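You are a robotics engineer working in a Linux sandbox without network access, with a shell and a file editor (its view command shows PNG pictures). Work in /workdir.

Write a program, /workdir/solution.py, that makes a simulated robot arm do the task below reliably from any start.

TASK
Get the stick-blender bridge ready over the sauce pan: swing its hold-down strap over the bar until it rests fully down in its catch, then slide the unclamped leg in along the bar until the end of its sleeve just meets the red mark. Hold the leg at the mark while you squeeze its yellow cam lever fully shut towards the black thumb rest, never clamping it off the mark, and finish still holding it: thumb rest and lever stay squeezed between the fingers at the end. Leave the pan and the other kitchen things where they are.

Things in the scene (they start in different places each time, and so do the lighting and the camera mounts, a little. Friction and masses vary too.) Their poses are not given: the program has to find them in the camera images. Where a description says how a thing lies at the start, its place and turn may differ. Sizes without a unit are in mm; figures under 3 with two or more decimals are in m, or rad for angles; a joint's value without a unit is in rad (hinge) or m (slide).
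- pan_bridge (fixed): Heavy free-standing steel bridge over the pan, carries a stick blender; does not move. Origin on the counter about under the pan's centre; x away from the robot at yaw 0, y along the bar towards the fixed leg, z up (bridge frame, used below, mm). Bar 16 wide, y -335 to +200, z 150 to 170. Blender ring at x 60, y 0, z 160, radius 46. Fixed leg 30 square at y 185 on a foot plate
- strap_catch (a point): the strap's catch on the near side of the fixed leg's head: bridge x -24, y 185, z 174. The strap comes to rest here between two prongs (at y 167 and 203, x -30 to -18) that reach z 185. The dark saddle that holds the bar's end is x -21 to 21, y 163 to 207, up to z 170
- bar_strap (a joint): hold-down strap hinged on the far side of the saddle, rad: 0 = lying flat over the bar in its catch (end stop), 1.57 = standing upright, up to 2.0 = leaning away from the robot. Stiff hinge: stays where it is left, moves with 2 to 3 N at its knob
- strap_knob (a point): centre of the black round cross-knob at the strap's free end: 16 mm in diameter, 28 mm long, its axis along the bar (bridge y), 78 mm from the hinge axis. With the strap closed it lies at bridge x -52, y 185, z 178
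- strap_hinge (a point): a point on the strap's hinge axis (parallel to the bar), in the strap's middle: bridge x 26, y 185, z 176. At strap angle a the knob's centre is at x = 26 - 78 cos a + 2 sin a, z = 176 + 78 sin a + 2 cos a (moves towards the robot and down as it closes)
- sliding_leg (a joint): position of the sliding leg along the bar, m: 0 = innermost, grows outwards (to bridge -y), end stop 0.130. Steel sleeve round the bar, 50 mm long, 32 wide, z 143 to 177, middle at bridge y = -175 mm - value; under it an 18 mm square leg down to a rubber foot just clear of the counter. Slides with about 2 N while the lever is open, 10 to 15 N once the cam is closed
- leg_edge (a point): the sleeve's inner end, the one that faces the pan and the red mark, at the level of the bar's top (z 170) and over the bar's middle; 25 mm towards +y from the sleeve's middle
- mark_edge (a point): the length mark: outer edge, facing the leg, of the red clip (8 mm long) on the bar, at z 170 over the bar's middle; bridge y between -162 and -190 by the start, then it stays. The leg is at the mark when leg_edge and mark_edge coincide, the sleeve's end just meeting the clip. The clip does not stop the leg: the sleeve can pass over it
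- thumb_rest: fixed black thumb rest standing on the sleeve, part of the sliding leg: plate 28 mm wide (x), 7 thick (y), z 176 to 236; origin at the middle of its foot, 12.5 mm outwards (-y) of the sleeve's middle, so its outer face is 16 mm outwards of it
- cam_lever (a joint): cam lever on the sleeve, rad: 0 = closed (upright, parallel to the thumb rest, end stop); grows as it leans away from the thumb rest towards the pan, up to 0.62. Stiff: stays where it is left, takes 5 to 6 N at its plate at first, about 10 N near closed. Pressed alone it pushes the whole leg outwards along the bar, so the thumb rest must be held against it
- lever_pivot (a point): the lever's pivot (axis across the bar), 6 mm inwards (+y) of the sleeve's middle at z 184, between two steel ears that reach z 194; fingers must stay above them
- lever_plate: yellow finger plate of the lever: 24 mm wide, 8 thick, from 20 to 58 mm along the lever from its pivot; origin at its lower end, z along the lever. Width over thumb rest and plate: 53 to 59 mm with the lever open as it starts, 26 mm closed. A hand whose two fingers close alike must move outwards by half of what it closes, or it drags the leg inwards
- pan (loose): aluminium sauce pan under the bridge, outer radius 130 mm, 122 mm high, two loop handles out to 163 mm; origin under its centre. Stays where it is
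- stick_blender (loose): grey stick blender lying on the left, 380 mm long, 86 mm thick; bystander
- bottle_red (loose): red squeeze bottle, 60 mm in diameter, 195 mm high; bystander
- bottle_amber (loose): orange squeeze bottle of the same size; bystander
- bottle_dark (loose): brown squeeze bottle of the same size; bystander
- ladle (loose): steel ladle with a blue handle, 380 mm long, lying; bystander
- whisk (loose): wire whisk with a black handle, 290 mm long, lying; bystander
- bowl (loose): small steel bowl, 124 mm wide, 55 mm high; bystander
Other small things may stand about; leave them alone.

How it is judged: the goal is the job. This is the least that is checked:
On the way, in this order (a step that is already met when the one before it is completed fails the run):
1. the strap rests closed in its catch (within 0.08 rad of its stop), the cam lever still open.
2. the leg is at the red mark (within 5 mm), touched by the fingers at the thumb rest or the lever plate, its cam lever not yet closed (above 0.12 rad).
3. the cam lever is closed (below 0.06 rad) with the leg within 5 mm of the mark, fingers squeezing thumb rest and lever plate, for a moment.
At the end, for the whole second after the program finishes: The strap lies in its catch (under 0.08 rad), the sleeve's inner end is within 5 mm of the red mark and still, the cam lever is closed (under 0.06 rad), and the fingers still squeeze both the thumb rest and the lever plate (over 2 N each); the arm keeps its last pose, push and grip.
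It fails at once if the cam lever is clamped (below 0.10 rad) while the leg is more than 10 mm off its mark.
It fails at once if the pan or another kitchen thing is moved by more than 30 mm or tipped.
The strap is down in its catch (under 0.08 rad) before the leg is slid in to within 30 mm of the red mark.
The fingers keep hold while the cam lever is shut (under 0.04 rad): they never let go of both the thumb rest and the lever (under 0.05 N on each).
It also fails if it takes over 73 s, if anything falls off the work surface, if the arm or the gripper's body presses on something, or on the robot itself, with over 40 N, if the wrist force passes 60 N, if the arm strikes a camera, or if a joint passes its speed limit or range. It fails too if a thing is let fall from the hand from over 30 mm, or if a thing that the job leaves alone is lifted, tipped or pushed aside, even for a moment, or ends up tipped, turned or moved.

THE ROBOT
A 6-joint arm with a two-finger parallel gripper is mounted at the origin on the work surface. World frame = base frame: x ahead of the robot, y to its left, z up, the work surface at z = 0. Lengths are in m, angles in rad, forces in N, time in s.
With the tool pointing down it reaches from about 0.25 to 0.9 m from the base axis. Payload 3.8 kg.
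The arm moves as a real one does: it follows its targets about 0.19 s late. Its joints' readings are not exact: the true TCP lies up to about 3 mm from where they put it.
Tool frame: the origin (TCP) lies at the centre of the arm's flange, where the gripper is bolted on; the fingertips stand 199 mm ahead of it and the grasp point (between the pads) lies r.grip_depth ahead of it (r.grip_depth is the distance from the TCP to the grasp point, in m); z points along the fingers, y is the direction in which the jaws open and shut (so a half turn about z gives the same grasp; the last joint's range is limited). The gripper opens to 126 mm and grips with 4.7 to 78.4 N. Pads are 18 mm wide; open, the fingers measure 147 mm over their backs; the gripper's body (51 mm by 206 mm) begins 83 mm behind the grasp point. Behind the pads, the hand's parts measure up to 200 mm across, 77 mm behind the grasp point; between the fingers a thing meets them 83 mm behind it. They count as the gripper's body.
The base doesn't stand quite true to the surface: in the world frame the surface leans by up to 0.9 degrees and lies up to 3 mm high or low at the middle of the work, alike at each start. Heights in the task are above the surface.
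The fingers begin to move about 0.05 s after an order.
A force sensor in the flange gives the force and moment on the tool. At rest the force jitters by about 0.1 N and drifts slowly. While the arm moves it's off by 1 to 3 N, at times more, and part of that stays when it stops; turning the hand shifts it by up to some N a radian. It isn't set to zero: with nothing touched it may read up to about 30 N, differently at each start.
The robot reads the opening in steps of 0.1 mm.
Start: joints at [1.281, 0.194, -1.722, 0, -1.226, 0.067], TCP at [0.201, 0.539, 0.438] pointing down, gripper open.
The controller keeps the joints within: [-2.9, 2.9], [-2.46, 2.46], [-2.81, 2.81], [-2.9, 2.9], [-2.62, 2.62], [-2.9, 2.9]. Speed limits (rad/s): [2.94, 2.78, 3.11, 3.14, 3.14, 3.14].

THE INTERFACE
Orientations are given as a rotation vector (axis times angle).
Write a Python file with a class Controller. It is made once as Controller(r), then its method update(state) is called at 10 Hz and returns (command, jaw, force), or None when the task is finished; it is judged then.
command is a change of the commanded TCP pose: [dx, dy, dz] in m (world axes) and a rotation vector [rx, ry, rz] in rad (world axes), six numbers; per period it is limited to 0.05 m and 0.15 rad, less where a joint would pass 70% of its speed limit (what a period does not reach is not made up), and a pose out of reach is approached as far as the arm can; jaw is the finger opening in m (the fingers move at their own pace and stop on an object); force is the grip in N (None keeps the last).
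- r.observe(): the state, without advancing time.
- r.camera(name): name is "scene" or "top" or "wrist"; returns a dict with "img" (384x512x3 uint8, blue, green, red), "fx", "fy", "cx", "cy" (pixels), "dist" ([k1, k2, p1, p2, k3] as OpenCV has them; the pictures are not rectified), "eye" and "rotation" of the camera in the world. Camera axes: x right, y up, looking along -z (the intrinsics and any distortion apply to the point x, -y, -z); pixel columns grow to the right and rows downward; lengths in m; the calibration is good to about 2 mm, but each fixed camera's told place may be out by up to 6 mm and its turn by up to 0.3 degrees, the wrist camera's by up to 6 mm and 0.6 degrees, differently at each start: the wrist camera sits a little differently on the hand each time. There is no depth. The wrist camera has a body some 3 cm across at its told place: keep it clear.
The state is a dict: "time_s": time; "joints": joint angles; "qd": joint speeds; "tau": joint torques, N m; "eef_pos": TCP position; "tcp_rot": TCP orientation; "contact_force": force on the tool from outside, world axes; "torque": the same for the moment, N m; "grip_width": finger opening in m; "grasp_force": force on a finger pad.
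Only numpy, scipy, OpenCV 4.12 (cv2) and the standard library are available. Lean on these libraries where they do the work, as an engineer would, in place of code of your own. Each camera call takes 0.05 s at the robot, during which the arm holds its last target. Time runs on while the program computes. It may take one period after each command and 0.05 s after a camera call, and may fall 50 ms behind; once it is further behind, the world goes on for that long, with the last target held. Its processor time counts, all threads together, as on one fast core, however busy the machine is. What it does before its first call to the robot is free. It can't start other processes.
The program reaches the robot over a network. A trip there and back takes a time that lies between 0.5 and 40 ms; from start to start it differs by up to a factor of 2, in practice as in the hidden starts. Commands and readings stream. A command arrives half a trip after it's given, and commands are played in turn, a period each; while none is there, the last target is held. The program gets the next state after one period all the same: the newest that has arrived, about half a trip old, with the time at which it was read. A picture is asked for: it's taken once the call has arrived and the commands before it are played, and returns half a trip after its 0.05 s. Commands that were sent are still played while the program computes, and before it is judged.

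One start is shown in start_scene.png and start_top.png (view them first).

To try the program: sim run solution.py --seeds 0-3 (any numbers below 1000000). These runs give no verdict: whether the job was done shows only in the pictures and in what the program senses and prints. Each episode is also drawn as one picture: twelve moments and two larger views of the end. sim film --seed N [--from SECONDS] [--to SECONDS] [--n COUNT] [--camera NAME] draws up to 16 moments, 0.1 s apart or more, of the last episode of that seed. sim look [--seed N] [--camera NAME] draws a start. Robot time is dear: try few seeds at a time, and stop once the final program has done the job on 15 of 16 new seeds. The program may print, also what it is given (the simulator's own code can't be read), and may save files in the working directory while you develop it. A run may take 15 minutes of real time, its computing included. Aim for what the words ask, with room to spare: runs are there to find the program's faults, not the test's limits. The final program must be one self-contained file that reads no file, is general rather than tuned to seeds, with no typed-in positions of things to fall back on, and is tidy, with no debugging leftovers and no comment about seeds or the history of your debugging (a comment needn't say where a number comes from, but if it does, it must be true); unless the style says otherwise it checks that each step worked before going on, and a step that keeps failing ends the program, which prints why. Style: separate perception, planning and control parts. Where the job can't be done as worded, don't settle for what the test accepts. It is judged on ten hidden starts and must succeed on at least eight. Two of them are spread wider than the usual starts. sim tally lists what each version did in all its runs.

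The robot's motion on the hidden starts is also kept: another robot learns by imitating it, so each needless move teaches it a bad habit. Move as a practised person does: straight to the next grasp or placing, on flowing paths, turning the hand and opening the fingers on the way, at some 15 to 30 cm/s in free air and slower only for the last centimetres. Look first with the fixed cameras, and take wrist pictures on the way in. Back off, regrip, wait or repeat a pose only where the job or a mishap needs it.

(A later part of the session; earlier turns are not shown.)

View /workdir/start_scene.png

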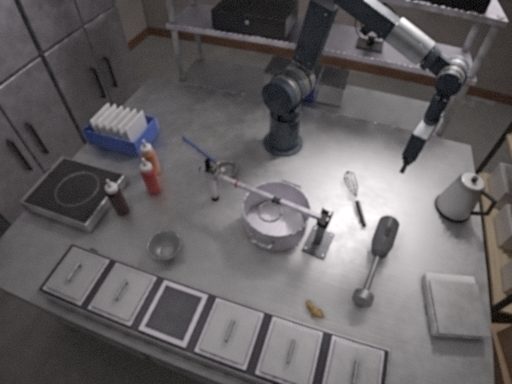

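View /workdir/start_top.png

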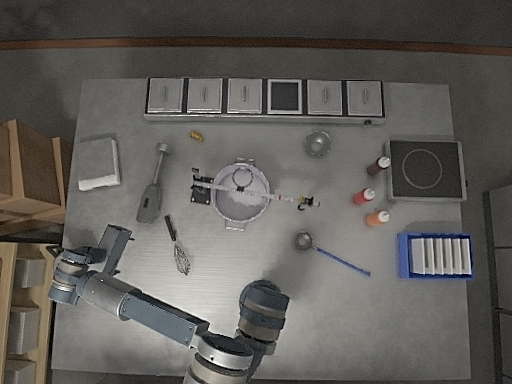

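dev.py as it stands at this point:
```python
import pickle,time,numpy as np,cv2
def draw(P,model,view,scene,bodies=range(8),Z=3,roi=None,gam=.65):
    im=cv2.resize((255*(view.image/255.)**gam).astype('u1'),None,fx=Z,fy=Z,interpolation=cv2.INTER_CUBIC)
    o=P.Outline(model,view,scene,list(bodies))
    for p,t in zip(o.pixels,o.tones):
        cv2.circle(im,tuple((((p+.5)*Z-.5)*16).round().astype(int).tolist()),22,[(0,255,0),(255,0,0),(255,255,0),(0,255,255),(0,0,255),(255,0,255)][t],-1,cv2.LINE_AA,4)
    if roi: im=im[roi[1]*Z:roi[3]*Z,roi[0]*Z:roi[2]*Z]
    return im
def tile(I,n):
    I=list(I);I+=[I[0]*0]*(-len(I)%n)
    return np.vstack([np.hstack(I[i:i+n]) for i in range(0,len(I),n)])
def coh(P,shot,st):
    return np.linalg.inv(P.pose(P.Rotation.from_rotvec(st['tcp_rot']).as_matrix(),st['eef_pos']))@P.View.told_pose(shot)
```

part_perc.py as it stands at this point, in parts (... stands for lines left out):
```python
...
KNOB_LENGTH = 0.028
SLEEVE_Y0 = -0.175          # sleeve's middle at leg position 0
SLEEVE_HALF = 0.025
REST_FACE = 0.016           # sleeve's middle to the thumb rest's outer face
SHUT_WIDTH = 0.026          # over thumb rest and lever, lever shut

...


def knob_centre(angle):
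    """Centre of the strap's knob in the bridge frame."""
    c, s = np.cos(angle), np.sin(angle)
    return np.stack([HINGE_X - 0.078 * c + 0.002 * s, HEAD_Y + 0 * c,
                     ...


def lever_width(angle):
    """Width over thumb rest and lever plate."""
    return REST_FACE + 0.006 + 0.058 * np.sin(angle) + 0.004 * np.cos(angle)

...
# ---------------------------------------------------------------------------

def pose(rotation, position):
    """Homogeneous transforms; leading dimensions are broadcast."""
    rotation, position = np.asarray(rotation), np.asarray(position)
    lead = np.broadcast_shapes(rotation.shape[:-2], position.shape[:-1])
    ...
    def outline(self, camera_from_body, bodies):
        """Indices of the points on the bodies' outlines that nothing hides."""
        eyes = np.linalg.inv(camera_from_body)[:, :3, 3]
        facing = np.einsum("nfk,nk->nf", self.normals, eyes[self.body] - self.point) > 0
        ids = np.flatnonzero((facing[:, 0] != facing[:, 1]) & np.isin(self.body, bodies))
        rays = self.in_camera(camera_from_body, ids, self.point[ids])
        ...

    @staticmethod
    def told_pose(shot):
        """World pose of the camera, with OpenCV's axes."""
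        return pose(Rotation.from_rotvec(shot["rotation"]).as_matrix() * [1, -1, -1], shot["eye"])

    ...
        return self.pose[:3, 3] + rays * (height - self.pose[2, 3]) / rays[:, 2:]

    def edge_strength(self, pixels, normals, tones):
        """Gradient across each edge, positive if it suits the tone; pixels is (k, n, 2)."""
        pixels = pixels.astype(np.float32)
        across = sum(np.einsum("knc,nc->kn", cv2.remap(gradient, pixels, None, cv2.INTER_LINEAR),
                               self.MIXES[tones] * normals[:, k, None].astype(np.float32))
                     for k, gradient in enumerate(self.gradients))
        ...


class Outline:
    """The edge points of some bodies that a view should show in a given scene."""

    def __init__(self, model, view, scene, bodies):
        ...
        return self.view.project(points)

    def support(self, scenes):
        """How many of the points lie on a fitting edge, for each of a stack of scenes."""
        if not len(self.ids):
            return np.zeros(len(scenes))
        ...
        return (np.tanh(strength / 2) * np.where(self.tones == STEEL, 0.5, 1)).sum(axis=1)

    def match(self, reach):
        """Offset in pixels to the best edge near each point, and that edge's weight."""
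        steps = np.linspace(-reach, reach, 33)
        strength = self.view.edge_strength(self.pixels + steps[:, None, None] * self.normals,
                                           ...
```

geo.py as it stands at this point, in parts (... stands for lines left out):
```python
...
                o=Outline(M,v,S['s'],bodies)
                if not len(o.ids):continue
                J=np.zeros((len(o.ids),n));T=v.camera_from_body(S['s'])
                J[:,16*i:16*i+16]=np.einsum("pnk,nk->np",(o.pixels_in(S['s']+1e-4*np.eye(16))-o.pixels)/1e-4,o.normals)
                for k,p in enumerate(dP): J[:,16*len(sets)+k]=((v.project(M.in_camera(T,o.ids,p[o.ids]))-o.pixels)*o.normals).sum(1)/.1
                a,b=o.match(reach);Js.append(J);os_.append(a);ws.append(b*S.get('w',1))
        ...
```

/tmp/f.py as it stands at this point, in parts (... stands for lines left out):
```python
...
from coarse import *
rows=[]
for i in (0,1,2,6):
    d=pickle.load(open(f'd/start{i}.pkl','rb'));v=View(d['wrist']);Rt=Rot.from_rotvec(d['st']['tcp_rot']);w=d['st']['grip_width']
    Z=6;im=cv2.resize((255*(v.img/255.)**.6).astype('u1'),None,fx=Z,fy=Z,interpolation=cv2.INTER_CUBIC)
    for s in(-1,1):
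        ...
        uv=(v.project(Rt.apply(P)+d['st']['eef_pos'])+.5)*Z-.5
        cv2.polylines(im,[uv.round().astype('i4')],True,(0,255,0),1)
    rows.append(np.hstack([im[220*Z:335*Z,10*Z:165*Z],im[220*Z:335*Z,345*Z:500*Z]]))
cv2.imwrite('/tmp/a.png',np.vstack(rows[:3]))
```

```bash
cd /workdir; cat > solution.py <<'E'
"""Ready the stick-blender bridge: close its strap, set its leg to the mark, clamp it.

Perception finds the bridge with a fixed camera, then fits a box model of the
bridge and of the fingers to the edges in the wrist pictures. The fingers in the
fit take out the error of the wrist camera's mount.
Planning turns that estimate into fingertip paths.
Control follows the paths, watches the force and checks every step.
"""

import cv2
import numpy as np
from scipy.interpolate import BSpline
from scipy.spatial.transform import Rotation

cv2.setNumThreads(1)

# ---------------------------------------------------------------------------
# Geometry. Lengths are in m, except in the table of solids, which is in mm.
# ---------------------------------------------------------------------------

MM = 1e-3
UP = np.array([0.0, 0.0, 1.0])
ALONG_BAR = np.array([0.0, 1.0, 0.0])
TIP_DEPTH = 0.199           # flange to fingertips
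BAR_TOP = 0.170
KNOB_LENGTH = 0.028
SLEEVE_HOME = -0.175        # sleeve's middle at leg position 0
SLEEVE_END = 0.025          # sleeve's middle to its inner end
REST_FACE = 0.016           # sleeve's middle to the thumb rest's outer face
PIVOT = np.array([0.0, 0.006, 0.184])   # lever's pivot, from the sleeve's middle
SHUT_WIDTH = 0.026          # over thumb rest and lever, with the lever shut

# The scene vector: the bridge's pose, its joints, the mark, and the error of
# the wrist camera's mount (a shift and a turn in the camera's own axes).
X, Y, Z, YAW, ROLL, PITCH, STRAP, MARK, LEG, LEVER, MOUNT_X, MOUNT_Y, MOUNT_Z = range(13)
MOUNT_SHIFT, MOUNT_TURN = slice(10, 13), slice(13, 16)
SCENE_SIZE = 16

BRIDGE, KNOB, CLIP, SLEEVE, PLATE, HAND, FINGER_A, FINGER_B = range(8)
FINGERS = (FINGER_A, FINGER_B)
SLIDING_LEG = (SLEEVE, PLATE)

# How a solid stands out in a picture. UNSEEN solids only hide others.
DARK, LIGHT, STEEL, RED, YELLOW, PAD, UNSEEN = range(7)

# Body, tone, ranges in x, y and z, and the axis of a round solid. Sizes that
# the task does not give are outlines measured in wrist pictures.
SOLIDS = [
    (BRIDGE, STEEL, (-8, 8), (-335, 200), (169.5, 170), None),      # bar's top
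    (BRIDGE, UNSEEN, (-8, 8), (-335, 200), (150, 169), None),       # bar
    (BRIDGE, DARK, (-4, 16), (-14.5, 14.5), (149, 172.5), None),    # ring's clamp
    (BRIDGE, DARK, (-21, -9), (163, 207), (141, 170), None),        # saddle
    (BRIDGE, DARK, (9, 21), (163, 207), (141, 170), None),
    (BRIDGE, DARK, (-30, -18), (164, 170), (165, 185), None),       # prongs
    (BRIDGE, DARK, (-30, -18), (200, 206), (165, 185), None),
    (BRIDGE, UNSEEN, (-15, 15), (170, 200), (0, 149), None),        # fixed leg
    (BRIDGE, DARK, (-65, 65), (141.5, 236.5), (0, 12), None),       # foot plate
    *[(BRIDGE, LIGHT, (x - 6, x + 6), (y - 6, y + 6), (13, 14), 2)  # its bolts
      for x in (-50, 50) for y in (156.3, 226.3)],
    (KNOB, DARK, (-7.5, 7.5), (-13.5, 13.5), (-7.5, 7.5), 1),
    (CLIP, RED, (-10, 10), (0, 8), (148, 171.5), None),
    (SLEEVE, STEEL, (-16, 16), (-25, 25), (143, 177), None),
    (SLEEVE, DARK, (-14, 14), (-16, -9), (176, 236), None),         # thumb rest
    (PLATE, YELLOW, (-10.7, 10.7), (-2.8, 2.8), (21, 57.2), None),
    (HAND, UNSEEN, (-25.5, 25.5), (-100, 100), (60, 94), None),
    (FINGER_A, PAD, (-8, 8), (0.5, 3), (148, 197), None),
    (FINGER_A, DARK, (-8.5, 8.5), (3, 8.5), (150, 199), None),
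    (FINGER_A, UNSEEN, (-16, 16), (3, 25), (105, 150), None),
    (FINGER_B, PAD, (-8.4, 8.4), (-3, 0), (148, 197), None),
    (FINGER_B, DARK, (-8.5, 8.5), (-8.5, -3), (150, 199), None),
    (FINGER_B, UNSEEN, (-16, 16), (-25, -3), (105, 150), None),
]


def pose(rotation, position):
    """Homogeneous transforms; leading dimensions are broadcast."""
    rotation, position = np.asarray(rotation), np.asarray(position)
    lead = np.broadcast_shapes(rotation.shape[:-2], position.shape[:-1])
    result = np.zeros(lead + (4, 4))
    result[..., :3, :3], result[..., :3, 3], result[..., 3, 3] = rotation, position, 1
    return result


def shift(position):
    return pose(np.eye(3), position)


def bridge_pose(scene):
    turn = Rotation.from_euler("ZXY", scene[..., [YAW, ROLL, PITCH]])
    return pose(turn.as_matrix(), scene[..., :3])


def to_world(scene, points):
    bridge = bridge_pose(scene)
    return np.asarray(points) @ bridge[:3, :3].T + bridge[:3, 3]


def to_bridge(scene, point):
    bridge = bridge_pose(scene)
    return (point - bridge[:3, 3]) @ bridge[:3, :3]


def knob_centre(angle):
    """Centre of the strap's knob in the bridge frame."""
    c, s = np.cos(angle), np.sin(angle)
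    return np.stack([0.026 - 0.078 * c + 0.002 * s, np.full_like(c, 0.185),
                     0.176 + 0.078 * s + 0.002 * c], axis=-1)


def lever_width(angle):
    """Width over thumb rest and lever plate."""
    return REST_FACE + PIVOT[1] + 0.058 * np.sin(angle) + 0.004 * np.cos(angle)


def lever_angle(width):
    angles = np.linspace(0, 0.7, 15)
    return np.interp(width, lever_width(angles), angles)


def gap_to_mark(scene):
    """How far the leg has yet to slide in."""
    return scene[MARK] - (SLEEVE_HOME - scene[LEG] + SLEEVE_END)


class StepFailed(Exception):
    """A step of the job did not work; the message says why."""


# ---------------------------------------------------------------------------
# Perception
# ---------------------------------------------------------------------------

class EdgeModel:
    """Points along the edges of the solids, each with the normals of its two faces."""

    def __init__(self, solids):
        self.box_body = np.array([solid[0] for solid in solids])
        self.box = np.array([solid[2:5] for solid in solids], float) * MM
        samples = []
        for index, (body, tone, *_, axis) in enumerate(solids):
            if tone == UNSEEN:
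                continue
            for a, b, normals in self._edges(self.box[index], axis):
                length = np.linalg.norm(b - a)
                count = max(1, round(length / (0.012 if length > 0.07 else 0.004)))
                for t in (np.arange(count) + 0.5) / count:
                    samples.append((a + t * (b - a), (b - a) / length, normals, body, tone, index))
        (self.point, self.tangent, self.normals,
         self.body, self.tone, self.solid) = map(np.array, zip(*samples))

    @staticmethod
    def _edges(box, round_axis):
        """Edges of a box, or of a twelve-sided prism that stands in for a cylinder."""
        sides, axis, radius = (4, 2, np.sqrt(2)) if round_axis is None else (12, round_axis, 1.02)
        u, v, w = np.roll(np.eye(3), -(axis + 1), axis=0)
        centre, half = box.mean(axis=1), (box[:, 1] - box[:, 0]) / 2

        def ray(k):
            return u * np.cos(2 * np.pi * k / sides) + v * np.sin(2 * np.pi * k / sides)

        for k in range(sides):
            a, b = (centre + half * radius * ray(k + d) for d in (-0.5, 0.5))
            yield b - half * w, b + half * w, (ray(k), ray(k + 1))
            for end in (-w, w):
                yield a + half * end, b + half * end, (ray(k), end)

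    def outline(self, camera_from_body, bodies):
        """Indices of those points on the bodies' outlines that nothing hides."""
        eyes = np.linalg.inv(camera_from_body)[:, :3, 3]
        facing = np.einsum("nfk,nk->nf", self.normals, eyes[self.body] - self.point) > 0
        ids = np.flatnonzero((facing[:, 0] != facing[:, 1]) & np.isin(self.body, bodies))
        rays = self.in_camera(camera_from_body, ids)
        rays = np.transpose(rays @ camera_from_body[self.box_body, :3, :3], (2, 0, 1)) + 1e-12
        low, high = ((self.box[..., side] - eyes[self.box_body]).T[..., None] / rays
                     for side in (0, 1))
        enter, leave = np.minimum(low, high).max(axis=0), np.maximum(low, high).min(axis=0)
        hidden = (enter < leave) & (enter > 0) & (enter < 1.001)
        hidden[self.solid[ids], np.arange(len(ids))] = False
        return ids[~hidden.any(axis=0)]

    def in_camera(self, camera_from_body, ids, offsets=0.0):
        """The points in the camera frame, for one scene or for a stack of them."""
        points, bodies = self.point[ids] + offsets, self.body[ids]
        result = np.empty(camera_from_body.shape[:-3] + points.shape)
        for body in np.unique(bodies):
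            own, matrix = bodies == body, camera_from_body[..., body, :3, :]
            result[..., own, :] = (points[own] @ np.swapaxes(matrix[..., :3], -1, -2)
                                   + matrix[..., None, :, 3])
        return result


MODEL = EdgeModel(SOLIDS)


class View:
    """One picture with its calibration; a wrist picture also knows the hand."""

    # Per tone, the mix of blue, green and red that rises on leaving such a solid,
    # scaled so that a faint edge gives about 1 per pixel.
    BRIGHTNESS = np.array([1, 1, 1]) / 15
    REDNESS = np.array([-1, -1, 2]) / 4
    YELLOWNESS = np.array([-2, 1, 1]) / 8
    MIXES = np.array([BRIGHTNESS, -BRIGHTNESS, BRIGHTNESS, -REDNESS, -YELLOWNESS,
                      BRIGHTNESS - REDNESS], np.float32)

    def __init__(self, shot, camera_on_hand=None, jaw=0.0):
        self.focal = np.array([shot["fx"], shot["fy"]])
        self.centre = np.array([shot["cx"], shot["cy"]])
        self.distortion = np.asarray(shot["dist"], float)
        self.pose = self.told_pose(shot)
        self.camera_on_hand, self.jaw = camera_on_hand, jaw
        self.image = cv2.GaussianBlur(shot["img"].astype(np.float32), (0, 0), 0.8)
        self.gradients = [cv2.Sobel(self.image, cv2.CV_32F, dx, 1 - dx, scale=1 / 8)
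                          for dx in (1, 0)]

    @staticmethod
    def told_pose(shot):
        """World pose of the camera, with OpenCV's axes."""
        return pose(Rotation.from_rotvec(shot["rotation"]).as_matrix() * [1, -1, -1], shot["eye"])

    def camera_from_body(self, scene):
        """Transforms from every body to the camera, for one scene or for a stack of them."""
        if self.camera_on_hand is None:
            camera, hand = self.pose, shift(-10 * UP)       # the hand is left out of sight
        else:
            mount = pose(Rotation.from_rotvec(scene[..., MOUNT_TURN]).as_matrix(),
                         scene[..., MOUNT_SHIFT])
            camera, hand = self.pose @ mount, self.pose @ np.linalg.inv(self.camera_on_hand)
        bridge = bridge_pose(scene)
        sleeve = bridge @ shift((SLEEVE_HOME - scene[..., LEG, None]) * ALONG_BAR)
        lever = Rotation.from_rotvec(scene[..., LEVER, None] * [-1, 0, 0]).as_matrix()
        bodies = np.broadcast_arrays(
            bridge,
            bridge @ shift(knob_centre(scene[..., STRAP])),
            bridge @ shift(scene[..., MARK, None] * ALONG_BAR),
            sleeve,
            sleeve @ pose(lever, PIVOT),
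            hand,
            hand @ shift([0, self.jaw / 2, 0]),
            hand @ shift([0, -self.jaw / 2, 0]))
        return np.linalg.inv(camera)[..., None, :, :] @ np.stack(bodies, axis=-3)

    def project(self, points):
        """Pixels of camera-frame points; the lenses have radial distortion only."""
        flat = points[..., :2] / np.maximum(points[..., 2:], 0.01)
        r2 = np.minimum(flat[..., :1] ** 2 + flat[..., 1:] ** 2, 2.0)
        k1, k2 = self.distortion[:2]
        return flat * (1 + r2 * (k1 + r2 * k2)) * self.focal + self.centre

    def spots(self, mix, size, threshold, height):
        """World points, at the given height, of the coloured spots narrower than size pixels."""
        colour = cv2.morphologyEx(self.image @ mix.astype(np.float32), cv2.MORPH_TOPHAT,
                                  np.ones((size, size), np.uint8))
        _, _, stats, centres = cv2.connectedComponentsWithStats((colour > threshold).astype(np.uint8))
        areas = stats[:, cv2.CC_STAT_AREA]
        centres = centres[(areas >= 3) & (areas <= size ** 2)]
        if not len(centres):
            return np.zeros((0, 3))
        flat = cv2.undistortPoints(((centres - self.centre) / self.focal)[:, None], np.eye(3),
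                                   self.distortion)[:, 0]
        rays = np.c_[flat, np.ones(len(flat))] @ self.pose[:3, :3].T
        return self.pose[:3, 3] + rays * (height - self.pose[2, 3]) / rays[:, 2:]

    def edge_strength(self, pixels, normals, tones):
        """Gradient across each edge, positive if it suits the tone; pixels is (k, n, 2)."""
        pixels, normals = pixels.astype(np.float32), normals.astype(np.float32)
        across = sum(np.einsum("knc,nc->kn", cv2.remap(gradient, pixels, None, cv2.INTER_LINEAR),
                               self.MIXES[tones] * normals[:, k, None])
                     for k, gradient in enumerate(self.gradients))
        return np.where(tones == STEEL, np.abs(across), across)


class Outline:
    """The edge points of some bodies that a view should show in a given scene."""

    def __init__(self, view, scene, bodies):
        self.view = view
        transforms = view.camera_from_body(scene)
        ids = MODEL.outline(transforms, bodies)
        here, ahead, outside = (view.project(MODEL.in_camera(transforms, ids, MM * step))
                                for step in (0, MODEL.tangent[ids], MODEL.normals[ids].sum(axis=1)))
        normals = (ahead - here)[:, ::-1] * [1, -1]
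        normals *= np.sign(np.sum(normals * (outside - here), axis=1))[:, None]
        length = np.linalg.norm(normals, axis=1)
        inside = np.all((here > 3) & (here < np.array(view.image.shape[1::-1]) - 4), axis=1)
        keep = inside & (length > 0.25 * np.median(np.r_[length, 0]))
        self.ids, self.normals = ids[keep], normals[keep] / length[keep, None]
        self.tones = MODEL.tone[self.ids]

    def __len__(self):
        return len(self.ids)

    def pixels(self, scenes):
        return self.view.project(MODEL.in_camera(self.view.camera_from_body(scenes), self.ids))

    def support(self, scenes):
        """How many of the points lie on a fitting edge, for each of a stack of scenes."""
        strength = self.view.edge_strength(self.pixels(scenes), self.normals, self.tones)
        return np.tanh(strength / 2) @ np.where(self.tones == STEEL, 0.5, 1.0)

    def jacobian(self, scene, step=1e-4):
        """Pixels that each point moves across its edge per unit of each scene entry."""
        pixels = self.pixels(np.vstack([scene, scene + step * np.eye(SCENE_SIZE)]))
        return np.einsum("pnk,nk->np", pixels[1:] - pixels[0], self.normals) / step

    def match(self, scene, reach):
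        """Offset in pixels to the best edge near each point, and that edge's weight."""
        steps = np.linspace(-reach, reach, 25)
        strength = self.view.edge_strength(self.pixels(scene) + steps[:, None, None] * self.normals,
                                           self.normals, self.tones)
        inner = strength[1:-1]
        peaks = np.maximum(inner, 0) * ((inner >= strength[:-2]) & (inner >= strength[2:]))
        best = np.argmax(peaks * np.exp(-(steps[1:-1, None] / reach) ** 2), axis=0)
        return steps[1:-1][best], np.tanh(peaks[best, np.arange(len(self))]) ** 2


def outlines_of(views, scene, bodies):
    return [outline for outline in (Outline(view, scene, bodies) for view in views) if len(outline)]


def mean_support(outlines, scenes):
    """Share of the outlines' points that lie on an edge, for each of a stack of scenes."""
    total = sum((outline.support(scenes) for outline in outlines), np.zeros(len(scenes)))
    return total / max(sum(map(len, outlines)), 1)


def span(half, step):
    """Offsets from -half to half, smallest first, so that a tie changes nothing."""
    offsets = np.arange(-round(half / step), round(half / step) + 1) * step
    return offsets[np.argsort(np.abs(offsets))]


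def search(views, scene, bodies, offsets):
    """The best supported scene on a grid; offsets maps scene entries to their changes."""
    grids = np.meshgrid(*offsets.values())
    scenes = np.tile(scene, (grids[0].size, 1))
    for entry, grid in zip(offsets, grids):
        scenes[:, entry] += grid.ravel()
    return scenes[np.argmax(mean_support(outlines_of(views, scene, bodies), scenes))]


def fit(outlines, scene, prior, spread, reaches=(4, 3, 2)):
    """Robust Gauss-Newton fit of the scene to the edges, one round per reach in pixels."""
    if not outlines:
        return scene
    jacobian = np.vstack([outline.jacobian(scene) for outline in outlines])
    for reach in reaches:
        offsets, weights = np.hstack([outline.match(scene, reach) for outline in outlines])
        change = np.zeros(SCENE_SIZE)
        for _ in range(4):
            errors = (offsets - jacobian @ change) / (0.4 * reach)
            weighted = jacobian.T * (weights / (1 + errors ** 2) ** 2)
            change = np.linalg.solve(weighted @ jacobian + np.diag(spread ** -2.0),
                                     weighted @ offsets + (prior - scene) / spread ** 2)
        scene = scene + change
    return scene


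def spreads(place, yaw, tilt, strap, mark, leg, lever, mount_shift, mount_turn):
    """Standard deviations of the scene's entries; place is (horizontal, vertical)."""
    return np.array([place[0], place[0], place[1], yaw, tilt, tilt, strap, mark, leg, lever,
                     *[mount_shift] * 3, *[mount_turn] * 3])


def bridge_candidates(clip, lever):
    """Scenes that put the clip and the lever plate near two spots seen from afar."""
    towards_head = (clip - lever)[:2]
    distance = np.linalg.norm(towards_head)
    yaw = np.arctan2(-towards_head[0], towards_head[1])
    if not (0.02 < distance < 0.16 and abs(yaw) < 1.5 and 0.2 < np.linalg.norm(clip[:2]) < 0.95):
        return None
    yaws, marks = (grid.ravel() for grid in np.meshgrid(yaw + span(0.15, 0.015),
                                                        -0.176 + span(0.016, 0.004)))
    scenes = np.zeros((len(yaws), SCENE_SIZE))
    scenes[:, YAW], scenes[:, MARK] = yaws, marks
    scenes[:, :2] = clip[:2] - (marks[:, None] + 0.004) * np.c_[-np.sin(yaws), np.cos(yaws)]
    scenes[:, STRAP], scenes[:, LEVER] = np.pi / 2, 0.56
    scenes[:, LEG] = SLEEVE_HOME + SLEEVE_END - (marks + 0.004 - distance)
    return scenes


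def locate_bridge(view, least_support=0.3):
    """The scene to about a centimetre from a fixed camera, or None if it is not seen."""
    parts = (BRIDGE, CLIP, *SLIDING_LEG)
    levers = view.spots(View.YELLOWNESS, 13, 4.5, 0.217)
    best, best_support = None, least_support
    for clip in view.spots(View.REDNESS, 7, 5.0, BAR_TOP):
        for lever in levers:
            scenes = bridge_candidates(clip, lever)
            if scenes is None:
                continue
            support = mean_support(outlines_of([view], scenes[0], parts), scenes)
            if support.max() > best_support:
                best, best_support = scenes[np.argmax(support)], support.max()
    if best is None:
        return None
    spread = spreads((0.01, 0.001), 0.05, 0.002, 0.01, 0.01, 0.01, 0.03, 1, 1)
    scene = fit(outlines_of([view], best, parts), best, best, spread, (1.5, 1.5))
    return search([view], scene, (KNOB,), {STRAP: span(0.44, 0.02)})


class Tracker:
    """Keeps the scene up to date from the wrist pictures."""

    FROM_AFAR = spreads((0.01, 0.005), 0.02, 0.01, 0.5, 0.004, 0.004, 0.04, 0.0035, 0.006)
    AT_LEG = spreads((0.002, 0.002), 0.005, 0.004, 0.02, 0.005, 0.005, 0.04, 0.001, 0.002)
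    HOLDING = spreads((0.001, 0.0005), 0.002, 0.002, 0.02, 0.002, 0.003, 0.02, 0.0003, 0.001)
    VIEWS_KEPT = 5

    def __init__(self, scene, shot, hand_pose, jaw):
        """Starts from a wrist picture taken at rest, whose fingers give the mount's error."""
        self.camera_on_hand = np.linalg.inv(hand_pose) @ View.told_pose(shot)
        self.scene = scene
        self.restart(self.FROM_AFAR)
        self._add(shot, jaw)
        self._search(FINGERS, {MOUNT_X: span(0.009, 0.001), MOUNT_Y: span(0.009, 0.001),
                               MOUNT_Z: span(0.003, 0.003)})
        self._fit(FINGERS)
        self.views = []

    def restart(self, spread):
        """Forgets the pictures so far and keeps what they gave as the prior."""
        self.prior, self.spread, self.views = self.scene.copy(), spread, []

    def see_head(self, shot, jaw):
        """Updates the bridge's pose and the strap's angle."""
        self._add(shot, jaw)
        if len(self.views) == 1 or self.support((BRIDGE,)) < 0.3:
            self.scene = search(self.views[-2:], self.scene, (BRIDGE,),
                                {X: span(0.018, 0.002), Y: span(0.018, 0.002)})
            self._fit((BRIDGE, *FINGERS))
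        angles = np.arange(0, 2.01, 0.025)
        self._search((KNOB,), {STRAP: np.r_[0, angles - self.scene[STRAP]]})
        self._fit((BRIDGE, KNOB, *FINGERS))

    def see_leg(self, shot, jaw):
        """Updates the bridge's pose, the mark, the leg and the lever."""
        self._add(shot, jaw)
        self._search((CLIP,), {MARK: span(0.012, 0.001)})
        self._search(SLIDING_LEG, {LEG: span(0.012, 0.0015), LEVER: span(0.06, 0.06)})
        self._fit((BRIDGE, CLIP, *SLIDING_LEG, *FINGERS))

    def see_held_leg(self, shot, jaw):
        """Updates the mark and the leg, starting from where the fingers hold it."""
        hand = View.told_pose(shot) @ np.linalg.inv(self.camera_on_hand)
        tip = to_bridge(self.scene, hand[:3, 3] + TIP_DEPTH * hand[:3, 2])
        self.scene[LEG] = SLEEVE_HOME - (tip[1] - jaw / 2 + REST_FACE)
        self.scene[LEVER] = lever_angle(jaw)
        self.restart(self.HOLDING)
        self._add(shot, jaw)
        self._fit((BRIDGE, CLIP, *SLIDING_LEG, *FINGERS))

    def support(self, bodies):
        """How well the kept pictures bear out the estimate of these bodies, from 0 to 1."""
        return mean_support(outlines_of(self.views, self.scene, bodies), self.scene[None])[0]

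    def _add(self, shot, jaw):
        self.views = [*self.views, View(shot, self.camera_on_hand, jaw)][-self.VIEWS_KEPT:]

    def _search(self, bodies, offsets):
        self.scene = search(self.views, self.scene, bodies, offsets)

    def _fit(self, bodies):
        self.scene = fit(outlines_of(self.views, self.scene, bodies), self.scene,
                         self.prior, self.spread)


# ---------------------------------------------------------------------------
# Planning. A path is a dense row of world points for the fingertips' middle.
# ---------------------------------------------------------------------------

KNOB_OPENING = 0.070
LEG_OPENING = 0.082
KNOB_BITE = 0.013           # fingertips below the knob's centre
LEG_TIP_HEIGHT = 0.206      # clear of the lever's ears
OVERSWING = -0.07           # the swing aims past the strap's stop; the force ends it


def hand_turn(scene):
    """Fingers down, closing along the bar, the camera on the far side."""
    return Rotation.from_euler("ZX", [scene[YAW], np.pi])


def curve(corners):
    """A smooth path from the first corner to the last that cuts the others."""
    degree = min(2, len(corners) - 1)
    knots = np.r_[[0] * degree, np.linspace(0, 1, len(corners) - degree + 1), [1] * degree]
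    return BSpline(knots, np.array(corners), degree)(np.linspace(0, 1, 80))


def knob_grasp(scene, angle):
    return to_world(scene, knob_centre(angle)) - KNOB_BITE * UP


def path_to_knob(scene, start):
    """Up and over, then straight down round the knob."""
    goal = knob_grasp(scene, scene[STRAP])
    above = goal + 0.075 * UP
    climb = start + 0.35 * (above - start)
    climb[2] = max(above[2], start[2])
    return curve([start, climb, above, goal])


def swing_path(scene, angle):
    return knob_grasp(scene, np.linspace(angle, OVERSWING, 60))


def leg_grasp(scene, leg, width):
    """Fingertips' middle with the outer pad on the thumb rest, the jaws at this width."""
    return to_world(scene, [0, SLEEVE_HOME - leg - REST_FACE + width / 2, LEG_TIP_HEIGHT])


def mark_grasp(scene, width):
    """The same with the leg at the mark."""
    return leg_grasp(scene, scene[LEG] - gap_to_mark(scene), width)


def path_to_leg(scene, start):
    """Up from where the hand is, along the bar, and down round thumb rest and lever."""
    goal = leg_grasp(scene, scene[LEG], lever_width(scene[LEVER]))
    above = goal + 0.085 * UP
    late = above + 0.25 * (start - above) * [1, 1, 0]
    return curve([start, start + 0.07 * UP, late, above, goal])


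def squeeze_widths(width, rate=0.002):
    """Jaw widths, one per period, that shut the lever; they start and end gently."""
    count = int(np.ceil((width - SHUT_WIDTH) / rate)) + 3
    steps = np.minimum(np.minimum(np.arange(1, count + 1), np.arange(count, 0, -1)), 3)
    return width - (width - SHUT_WIDTH) * np.cumsum(steps) / steps.sum()


# ---------------------------------------------------------------------------
# Control. Moves are generators that yield one command per period.
# ---------------------------------------------------------------------------

PERIOD = 0.1
ACCELERATION = 0.6
BUMP_FORCE = 25.0           # a change of force that no move should meet
KNOB_GRIP = 10.0
LEVER_GRIP = 30.0
CATCH_FORCE = 7.0           # upward force that tells the strap has met its stop
ATTEMPTS = 3


class Arm:
    """Moves the fingertips and the jaws, and keeps count of the commanded pose."""

    def __init__(self, state):
        self.state = state
        self.target, self.target_turn = self.tip, self.turn
        self.jaw, self.grip = state["grip_width"], KNOB_GRIP

    @property
    def turn(self):
        return Rotation.from_rotvec(self.state["tcp_rot"])

    @property
    def tip(self):
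        return self.state["eef_pos"] + self.turn.apply(TIP_DEPTH * UP)

    @property
    def force(self):
        return np.array(self.state["contact_force"])

    @property
    def width(self):
        return self.state["grip_width"]

    def command(self, tip=None, turn=None):
        """The command that moves the target here; by default it is held."""
        tip = self.target if tip is None else tip
        turn = self.target_turn if turn is None else turn
        move = tip - self.target - turn.apply(TIP_DEPTH * UP) + self.target_turn.apply(TIP_DEPTH * UP)
        twist = (turn * self.target_turn.inv()).as_rotvec()
        self.target, self.target_turn = tip, turn
        return np.r_[move, twist], self.jaw, self.grip

    def wait(self, done, timeout):
        """Holds the target until done() is true; returns whether it was in time."""
        for _ in range(round(timeout / PERIOD)):
            if done():
                return True
            yield self.command()
        return done()

    def follow(self, plan, top_speed, end_speed=0.03, turn=None, watch=None):
        """Follows plan(), a path that may shift on the way, and turns the hand to turn().

        watch(share, left) is called every period with the share of the path that is done
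        and the length that is left; it ends the move by returning True.
        """
        start_turn, start_force = self.target_turn, self.force
        share = speed = 0.0
        while share < 1:
            path = plan()
            lengths = np.r_[0, np.cumsum(np.linalg.norm(np.diff(path, axis=0), axis=1))]
            total = max(lengths[-1], 1e-6)
            left = (1 - share) * total
            speed = min(top_speed, speed + ACCELERATION * PERIOD,
                        np.sqrt(end_speed ** 2 + ACCELERATION * max(left - 0.008, 0)))
            ahead = min(1.0, share + speed * PERIOD / total)
            here, there = (np.array([np.interp(s * total, lengths, axis) for axis in path.T])
                           for s in (share, ahead))
            share = ahead
            drift = (self.target - here) * (0.5 if share < 1 else 0)
            hand = start_turn
            if turn:
                eased = np.sin(min(share / 0.8, 1) * np.pi / 2) ** 2
                hand = Rotation.from_rotvec(eased * (turn() * start_turn.inv()).as_rotvec()) * hand
            yield self.command(there + drift, hand)
            if np.linalg.norm(self.force - start_force) > BUMP_FORCE:
                raise StepFailed("the hand ran into something")
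            if watch and watch(share, (1 - share) * total):
                return

    def move_to(self, goal, speed):
        path = np.array([self.target, goal])
        yield from self.follow(lambda: path, speed)

    def arrive(self, tolerance):
        """Lets the lagging arm come near its target."""
        yield from self.wait(lambda: np.linalg.norm(self.tip - self.target) < tolerance, 0.5)


class Controller:
    """Runs the job step by step."""

    def __init__(self, robot):
        self.robot = robot
        self.arm = self.tracker = None
        self.job = self.run()

    def update(self, state):
        if self.arm is None:
            self.arm = Arm(state)
        self.arm.state = state
        return next(self.job, None)

    @property
    def scene(self):
        return self.tracker.scene

    def run(self):
        try:
            self.find_bridge()
            yield from self.retry(self.close_strap)
            yield from self.retry(self.take_leg)
            yield from self.slide_to_mark()
            yield from self.clamp()
        except StepFailed as failure:
            print(f"Stopped: {failure}.")
            yield self.arm.command(self.arm.tip)

    def retry(self, step):
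        """Runs a step; after a mishap it lets go, backs off upwards and tries again."""
        for attempt in range(1, ATTEMPTS + 1):
            try:
                return (yield from step())
            except StepFailed as failure:
                if attempt == ATTEMPTS:
                    raise
                print(f"Trying again: {failure}.")
                yield self.arm.command(self.arm.tip)
                yield from self.let_go()
                yield from self.arm.move_to(self.arm.target + 0.06 * UP, 0.15)

    def let_go(self):
        arm = self.arm
        clear = min(arm.width + 0.005, LEG_OPENING - 0.002)
        arm.jaw = LEG_OPENING
        yield from arm.wait(lambda: arm.width > clear, 1.0)

    def look(self, see):
        see(self.robot.camera("wrist"), self.arm.width)

    def looking(self, see, distances):
        """A watcher that takes a picture as the path left falls below each distance."""
        due = list(distances)

        def watch(_, left):
            if due and left < due[0] and abs(self.arm.width - self.arm.jaw) < 0.002:
                due[:] = [distance for distance in due if distance <= left]
                self.look(see)
        return watch

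    def require_seen(self, name, bodies, least):
        if self.tracker.support(bodies) < least:
            raise StepFailed(f"the wrist camera does not show the {name} where it should be")

    def find_bridge(self):
        for camera in ("top", "scene") * ATTEMPTS:
            scene = locate_bridge(View(self.robot.camera(camera)))
            if scene is not None:
                hand = pose(self.arm.turn.as_matrix(), self.arm.state["eef_pos"])
                self.tracker = Tracker(scene, self.robot.camera("wrist"), hand, self.arm.width)
                return
        raise StepFailed("the fixed cameras do not show the bridge")

    def close_strap(self):
        arm, start = self.arm, self.arm.target
        self.tracker.restart(Tracker.FROM_AFAR)
        arm.jaw, arm.grip = KNOB_OPENING, KNOB_GRIP
        yield from arm.follow(
            lambda: path_to_knob(self.scene, start), 0.28, turn=lambda: hand_turn(self.scene),
            watch=self.looking(self.tracker.see_head, (0.17, 0.11, 0.06, 0.025)))
        self.require_seen("fixed leg", (BRIDGE,), 0.25)
        yield from arm.arrive(0.006)
        free_force = arm.force
        arm.jaw = KNOB_LENGTH - 0.008
        yield from arm.wait(lambda: arm.state["grasp_force"] > KNOB_GRIP / 2, 1.0)
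        if abs(arm.width - KNOB_LENGTH) > 0.003:
            raise StepFailed("the fingers missed the strap's knob")

        def caught(_=None, left=0):
            return left < 0.02 and arm.force[2] - free_force[2] > CATCH_FORCE

        path = swing_path(self.scene, self.scene[STRAP])
        yield from arm.follow(lambda: path, 0.15, watch=caught)
        felt = yield from arm.wait(caught, 0.4)
        height = arm.tip[2] - knob_grasp(self.scene, 0.0)[2]
        if abs(arm.width - KNOB_LENGTH) > 0.003:
            raise StepFailed("the strap's knob slipped from the fingers")
        if not felt or height > 0.003:
            raise StepFailed("the strap did not come to rest in its catch")
        self.scene[STRAP] = 0.0
        yield from self.let_go()

    def take_leg(self):
        arm, start = self.arm, self.arm.target
        self.tracker.restart(Tracker.AT_LEG)
        arm.jaw, arm.grip = LEG_OPENING, LEVER_GRIP
        yield from arm.follow(
            lambda: path_to_leg(self.scene, start), 0.28, turn=lambda: hand_turn(self.scene),
            watch=self.looking(self.tracker.see_leg, (0.19, 0.11, 0.05)))
        self.require_seen("sliding leg", SLIDING_LEG, 0.3)
        self.require_seen("red mark", (CLIP,), 0.3)
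        yield from arm.arrive(0.006)
        arm.jaw = lever_width(self.scene[LEVER]) - 0.003
        yield from arm.wait(lambda: arm.width < arm.jaw + 0.002, 0.6)

    def slide_to_mark(self):
        arm, start = self.arm, self.arm.target
        yield from arm.follow(lambda: np.array([start, mark_grasp(self.scene, arm.width)]), 0.12,
                              end_speed=0.02,
                              watch=self.looking(self.tracker.see_held_leg, (0.02,)))
        yield from arm.arrive(0.0015)
        for _ in range(ATTEMPTS):
            self.look(self.tracker.see_held_leg)
            gap = gap_to_mark(self.scene)
            if abs(gap) < 0.002:
                return
            yield from arm.move_to(arm.target + gap * bridge_pose(self.scene)[:3, 1], 0.03)
            yield from arm.wait(lambda: False, 0.3)
        raise StepFailed("the leg would not settle at the mark")

    def clamp(self):
        """Shuts the jaws while the hand moves out by half as much, so the leg stays put."""
        arm, start, start_width = self.arm, self.arm.target, self.arm.width
        inwards = bridge_pose(self.scene)[:3, 1]
        for width in squeeze_widths(start_width):
            yield arm.command(start + inwards * (width - start_width) / 2)
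            arm.jaw = width
            if arm.width > width + 0.012:
                raise StepFailed("the lever does not give way")
        yield arm.command()
        arm.jaw = SHUT_WIDTH - 0.008
        shut = yield from arm.wait(lambda: arm.state["grasp_force"] > 0.7 * LEVER_GRIP, 1.5)
        if not shut or abs(arm.width - SHUT_WIDTH) > 0.002:
            raise StepFailed("the lever is not squeezed shut")
        self.look(self.tracker.see_held_leg)
        gap = gap_to_mark(self.scene)
        if abs(gap) > 0.004:
            raise StepFailed(f"the leg is clamped {abs(gap) / MM:.1f} mm off the mark")
        print(f"Done: strap in its catch, lever shut, leg {abs(gap) / MM:.1f} mm from the mark.")
E
cat > dev.py <<'E'
import pickle,time,glob,numpy as np,cv2
import solution as P
from solution import *
np.set_printoptions(suppress=True,linewidth=220,precision=2)
def draw(view,scene,bodies=range(8),Z=3,roi=None,gam=.65):
    im=cv2.resize((255*(view.image/255.)**gam).astype('u1'),None,fx=Z,fy=Z,interpolation=cv2.INTER_CUBIC)
    o=Outline(view,scene,list(bodies))
    for p,t in zip(o.pixels(scene),o.tones):
        cv2.circle(im,tuple((((p+.5)*Z-.5)*16).round().astype(int).tolist()),16,[(0,255,0),(255,0,0),(255,255,0),(0,255,255),(0,0,255),(255,0,255)][t],-1,cv2.LINE_AA,4)
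    if roi: im=im[roi[1]*Z:roi[3]*Z,roi[0]*Z:roi[2]*Z]
    return im
def tile(I,n):
    I=list(I);I+=[I[0]*0]*(-len(I)%n)
    return np.vstack([np.hstack(I[i:i+n]) for i in range(0,len(I),n)])
E
cat > t2.py <<'E'
from dev import *
I=[]
for i in range(12):
    d=pickle.load(open(f'd/start{i}.pkl','rb'))
    for cam in('top','top2','scene'):
        t=time.process_time();v=View(d[cam]);s=locate_bridge(v);t=time.process_time()-t
        n=len(v.spots(View.REDNESS,7,5.,.17)),len(v.spots(View.YELLOWNESS,13,4.5,.2))
        print(i,cam,n,round(t,3),None if s is None else (s[:10]*1000,mean_support(outlines_of([v],s,(0,2,3,4)),s[None])))
        if cam=='top' and s is not None:I.append(draw(v,s,Z=3,roi=(160,125,360,245)))
cv2.imwrite('/tmp/a.png',tile(I,3))
E
OMP_NUM_THREADS=1 python3 t2.py
```

View /tmp/a.png

```text
0 top (3, 7) 0.035 (array([ 438.72,  133.52,   -0.02,  209.43,    0.09,   -0.  , 1810.8 , -176.25,  116.  ,  563.01]), array([0.66]))
0 top2 (3, 7) 0.024 (array([ 438.75,  133.12,   -0.02,  209.69,    0.1 ,   -0.01, 1810.8 , -175.89,  115.56,  562.04]), array([0.66]))
0 scene (4, 3) 0.02 (array([ 423.07,  134.69,    0.04,  210.69,   -0.07,    0.05, 1830.8 , -179.52,  119.31,  572.  ]), array([0.43]))
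1 top (4, 10) 0.023 (array([ 436.9 ,  208.62,   -0.02,  508.55,    0.1 ,    0.12, 1570.8 , -182.65,   74.76,  566.9 ]), array([0.68]))
1 top2 (5, 10) 0.019 (array([ 437.73,  207.87,    0.03,  507.07,    0.15,    0.16, 1570.8 , -181.42,   73.6 ,  568.09]), array([0.69]))
1 scene (4, 6) 0.019 (array([ 445.77,  200.66,    0.01,  507.65,   -0.15,   -0.06, 1590.8 , -173.14,   76.02,  568.21]), array([0.52]))
2 top (3, 8) 0.019 (array([ 632.04,   76.74,   -0.01,  208.74,    0.01,   -0.05, 1490.8 , -185.37,   80.15,  565.03]), array([0.64]))
2 top2 (3, 9) 0.02 (array([ 632.12,   76.66,   -0.01,  208.82,   -0.  ,   -0.03, 1490.8 , -185.44,   80.24,  565.17]), array([0.65]))
2 scene (2, 2) 0.019 (array([ 630.93,   75.21,   -0.02,  209.35,   -0.6 ,    0.05, 1490.8 , -185.69,   81.42,  565.22]), array([0.57]))
3 top (2, 4) 0.019 (array([ 495.58,   40.61,    0.02, -262.33,    0.27,   -0.04, 1750.8 , -172.43,  105.09,  567.05]), array([0.67]))
3 top2 (2, 4) 0.019 (array([ 495.56,   40.46,    0.02, -262.45,    0.27,   -0.04, 1750.8 , -171.53,  105.27,  565.54]), array([0.67]))
3 scene (5, 5) 0.037 (array([ 496.32,   45.73,   -0.05, -264.11,   -0.02,   -0.07, 1710.8 , -172.74,  105.82,  562.24]), array([0.65]))
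4 top (5, 9) 0.02 (array([ 620.42,  -30.9 ,    0.02,  -20.29,   -0.1 ,    0.03, 1590.8 , -184.39,   81.21,  563.42]), array([0.65]))
4 top2 (4, 11) 0.021 (array([ 620.31,  -30.99,    0.01,  -20.  ,   -0.1 ,    0.01, 1590.8 , -184.44,   81.4 ,  564.64]), array([0.65]))
4 scene (3, 5) 0.02 (array([ 618.3 ,  -28.95,    0.1 ,  -16.63,    0.1 ,   -0.22, 1610.8 , -188.  ,   87.51,  560.87]), array([0.58]))
5 top (2, 4) 0.02 (array([ 564.08,   47.1 ,    0.03,  129.96,    0.31,   -0.06, 1630.8 , -176.71,  111.94,  564.  ]), array([0.61]))
5 top2 (2, 4) 0.02 (array([ 564.07,   46.65,    0.03,  129.  ,    0.29,   -0.06, 1630.8 , -176.51,  112.33,  563.43]), array([0.6]))
5 scene (6, 2) 0.019 (array([ 556.77,   53.06,    0.07,  132.88,   -0.06,   -0.01, 1630.8 , -176.18,  109.24,  575.75]), array([0.63]))
6 top (4, 5) 0.026 (array([ 447.71,  125.54,    0.02,  -54.82,    0.1 ,   -0.01, 1230.8 , -167.05,  110.56,  555.16]), array([0.68]))
6 top2 (4, 5) 0.024 (array([ 447.81,  126.43,   -0.03,  -55.25,    0.07,    0.06, 1230.8 , -168.19,  111.5 ,  554.46]), array([0.68]))
6 scene (7, 3) 0.019 (array([ 444.13,  133.56,   -0.13,  -58.41,   -0.2 ,    0.01, 2010.8 , -173.22,  112.48,  578.6 ]), array([0.58]))
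7 top (2, 5) 0.02 (array([ 473.81,  124.75,    0.05,   38.84,    0.05,    0.11, 1470.8 , -174.68,  112.58,  564.34]), array([0.63]))
7 top2 (2, 5) 0.018 (array([ 473.71,  126.54,   -0.01,   40.58,   -0.1 ,   -0.07, 1490.8 , -176.78,  114.44,  564.39]), array([0.62]))
7 scene (2, 2) 0.004 None
8 top (3, 9) 0.019 (array([ 519.48,  111.88,   -0.02, -127.68,    0.02,   -0.01, 1850.8 , -172.2 ,   79.01,  567.34]), array([0.65]))
8 top2 (3, 9) 0.024 (array([ 519.48,  111.76,   -0.02, -127.92,    0.04,   -0.02, 1850.8 , -172.08,   78.81,  567.79]), array([0.65]))
8 scene (4, 4) 0.02 (array([ 510.2 ,  115.42,   -0.11, -121.36,    0.11,    0.03, 1810.8 , -169.39,   77.93,  574.4 ]), array([0.54]))
9 top (6, 3) 0.018 (array([ 521.53,   72.01,    0.03,  -31.84,   -0.07,    0.01, 1710.8 , -168.34,  112.32,  565.09]), array([0.65]))
9 top2 (6, 3) 0.02 (array([ 521.57,   71.97,    0.02,  -31.97,   -0.02,    0.03, 1710.8 , -168.27,  112.36,  564.92]), array([0.66]))
9 scene (0, 3) 0.004 None
10 top (2, 6) 0.021 (array([ 410.24,  194.09,    0.06,   53.9 ,    0.12,    0.27, 1830.8 , -162.64,   80.83,  552.89]), array([0.58]))
10 top2 (2, 6) 0.018 (array([ 410.22,  193.95,    0.05,   53.76,    0.14,    0.28, 1830.8 , -162.77,   80.72,  549.79]), array([0.57]))
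10 scene (2, 2) 0.005 None
11 top (4, 8) 0.029 (array([ 555.96,   80.41,   -0.03, -395.78,    0.08,    0.06, 1490.8 , -174.5 ,   89.13,  562.42]), array([0.57]))
11 top2 (4, 9) 0.026 (array([ 555.99,   80.29,    0.01, -396.23,    0.14,    0.17, 1470.8 , -184.64,   89.11,  561.87]), array([0.58]))
11 scene (4, 3) 0.018 (array([ 558.49,   86.69,    0.01, -398.13,    0.12,   -0.08, 1450.8 , -184.72,   91.17,  563.97]), array([0.56]))
```

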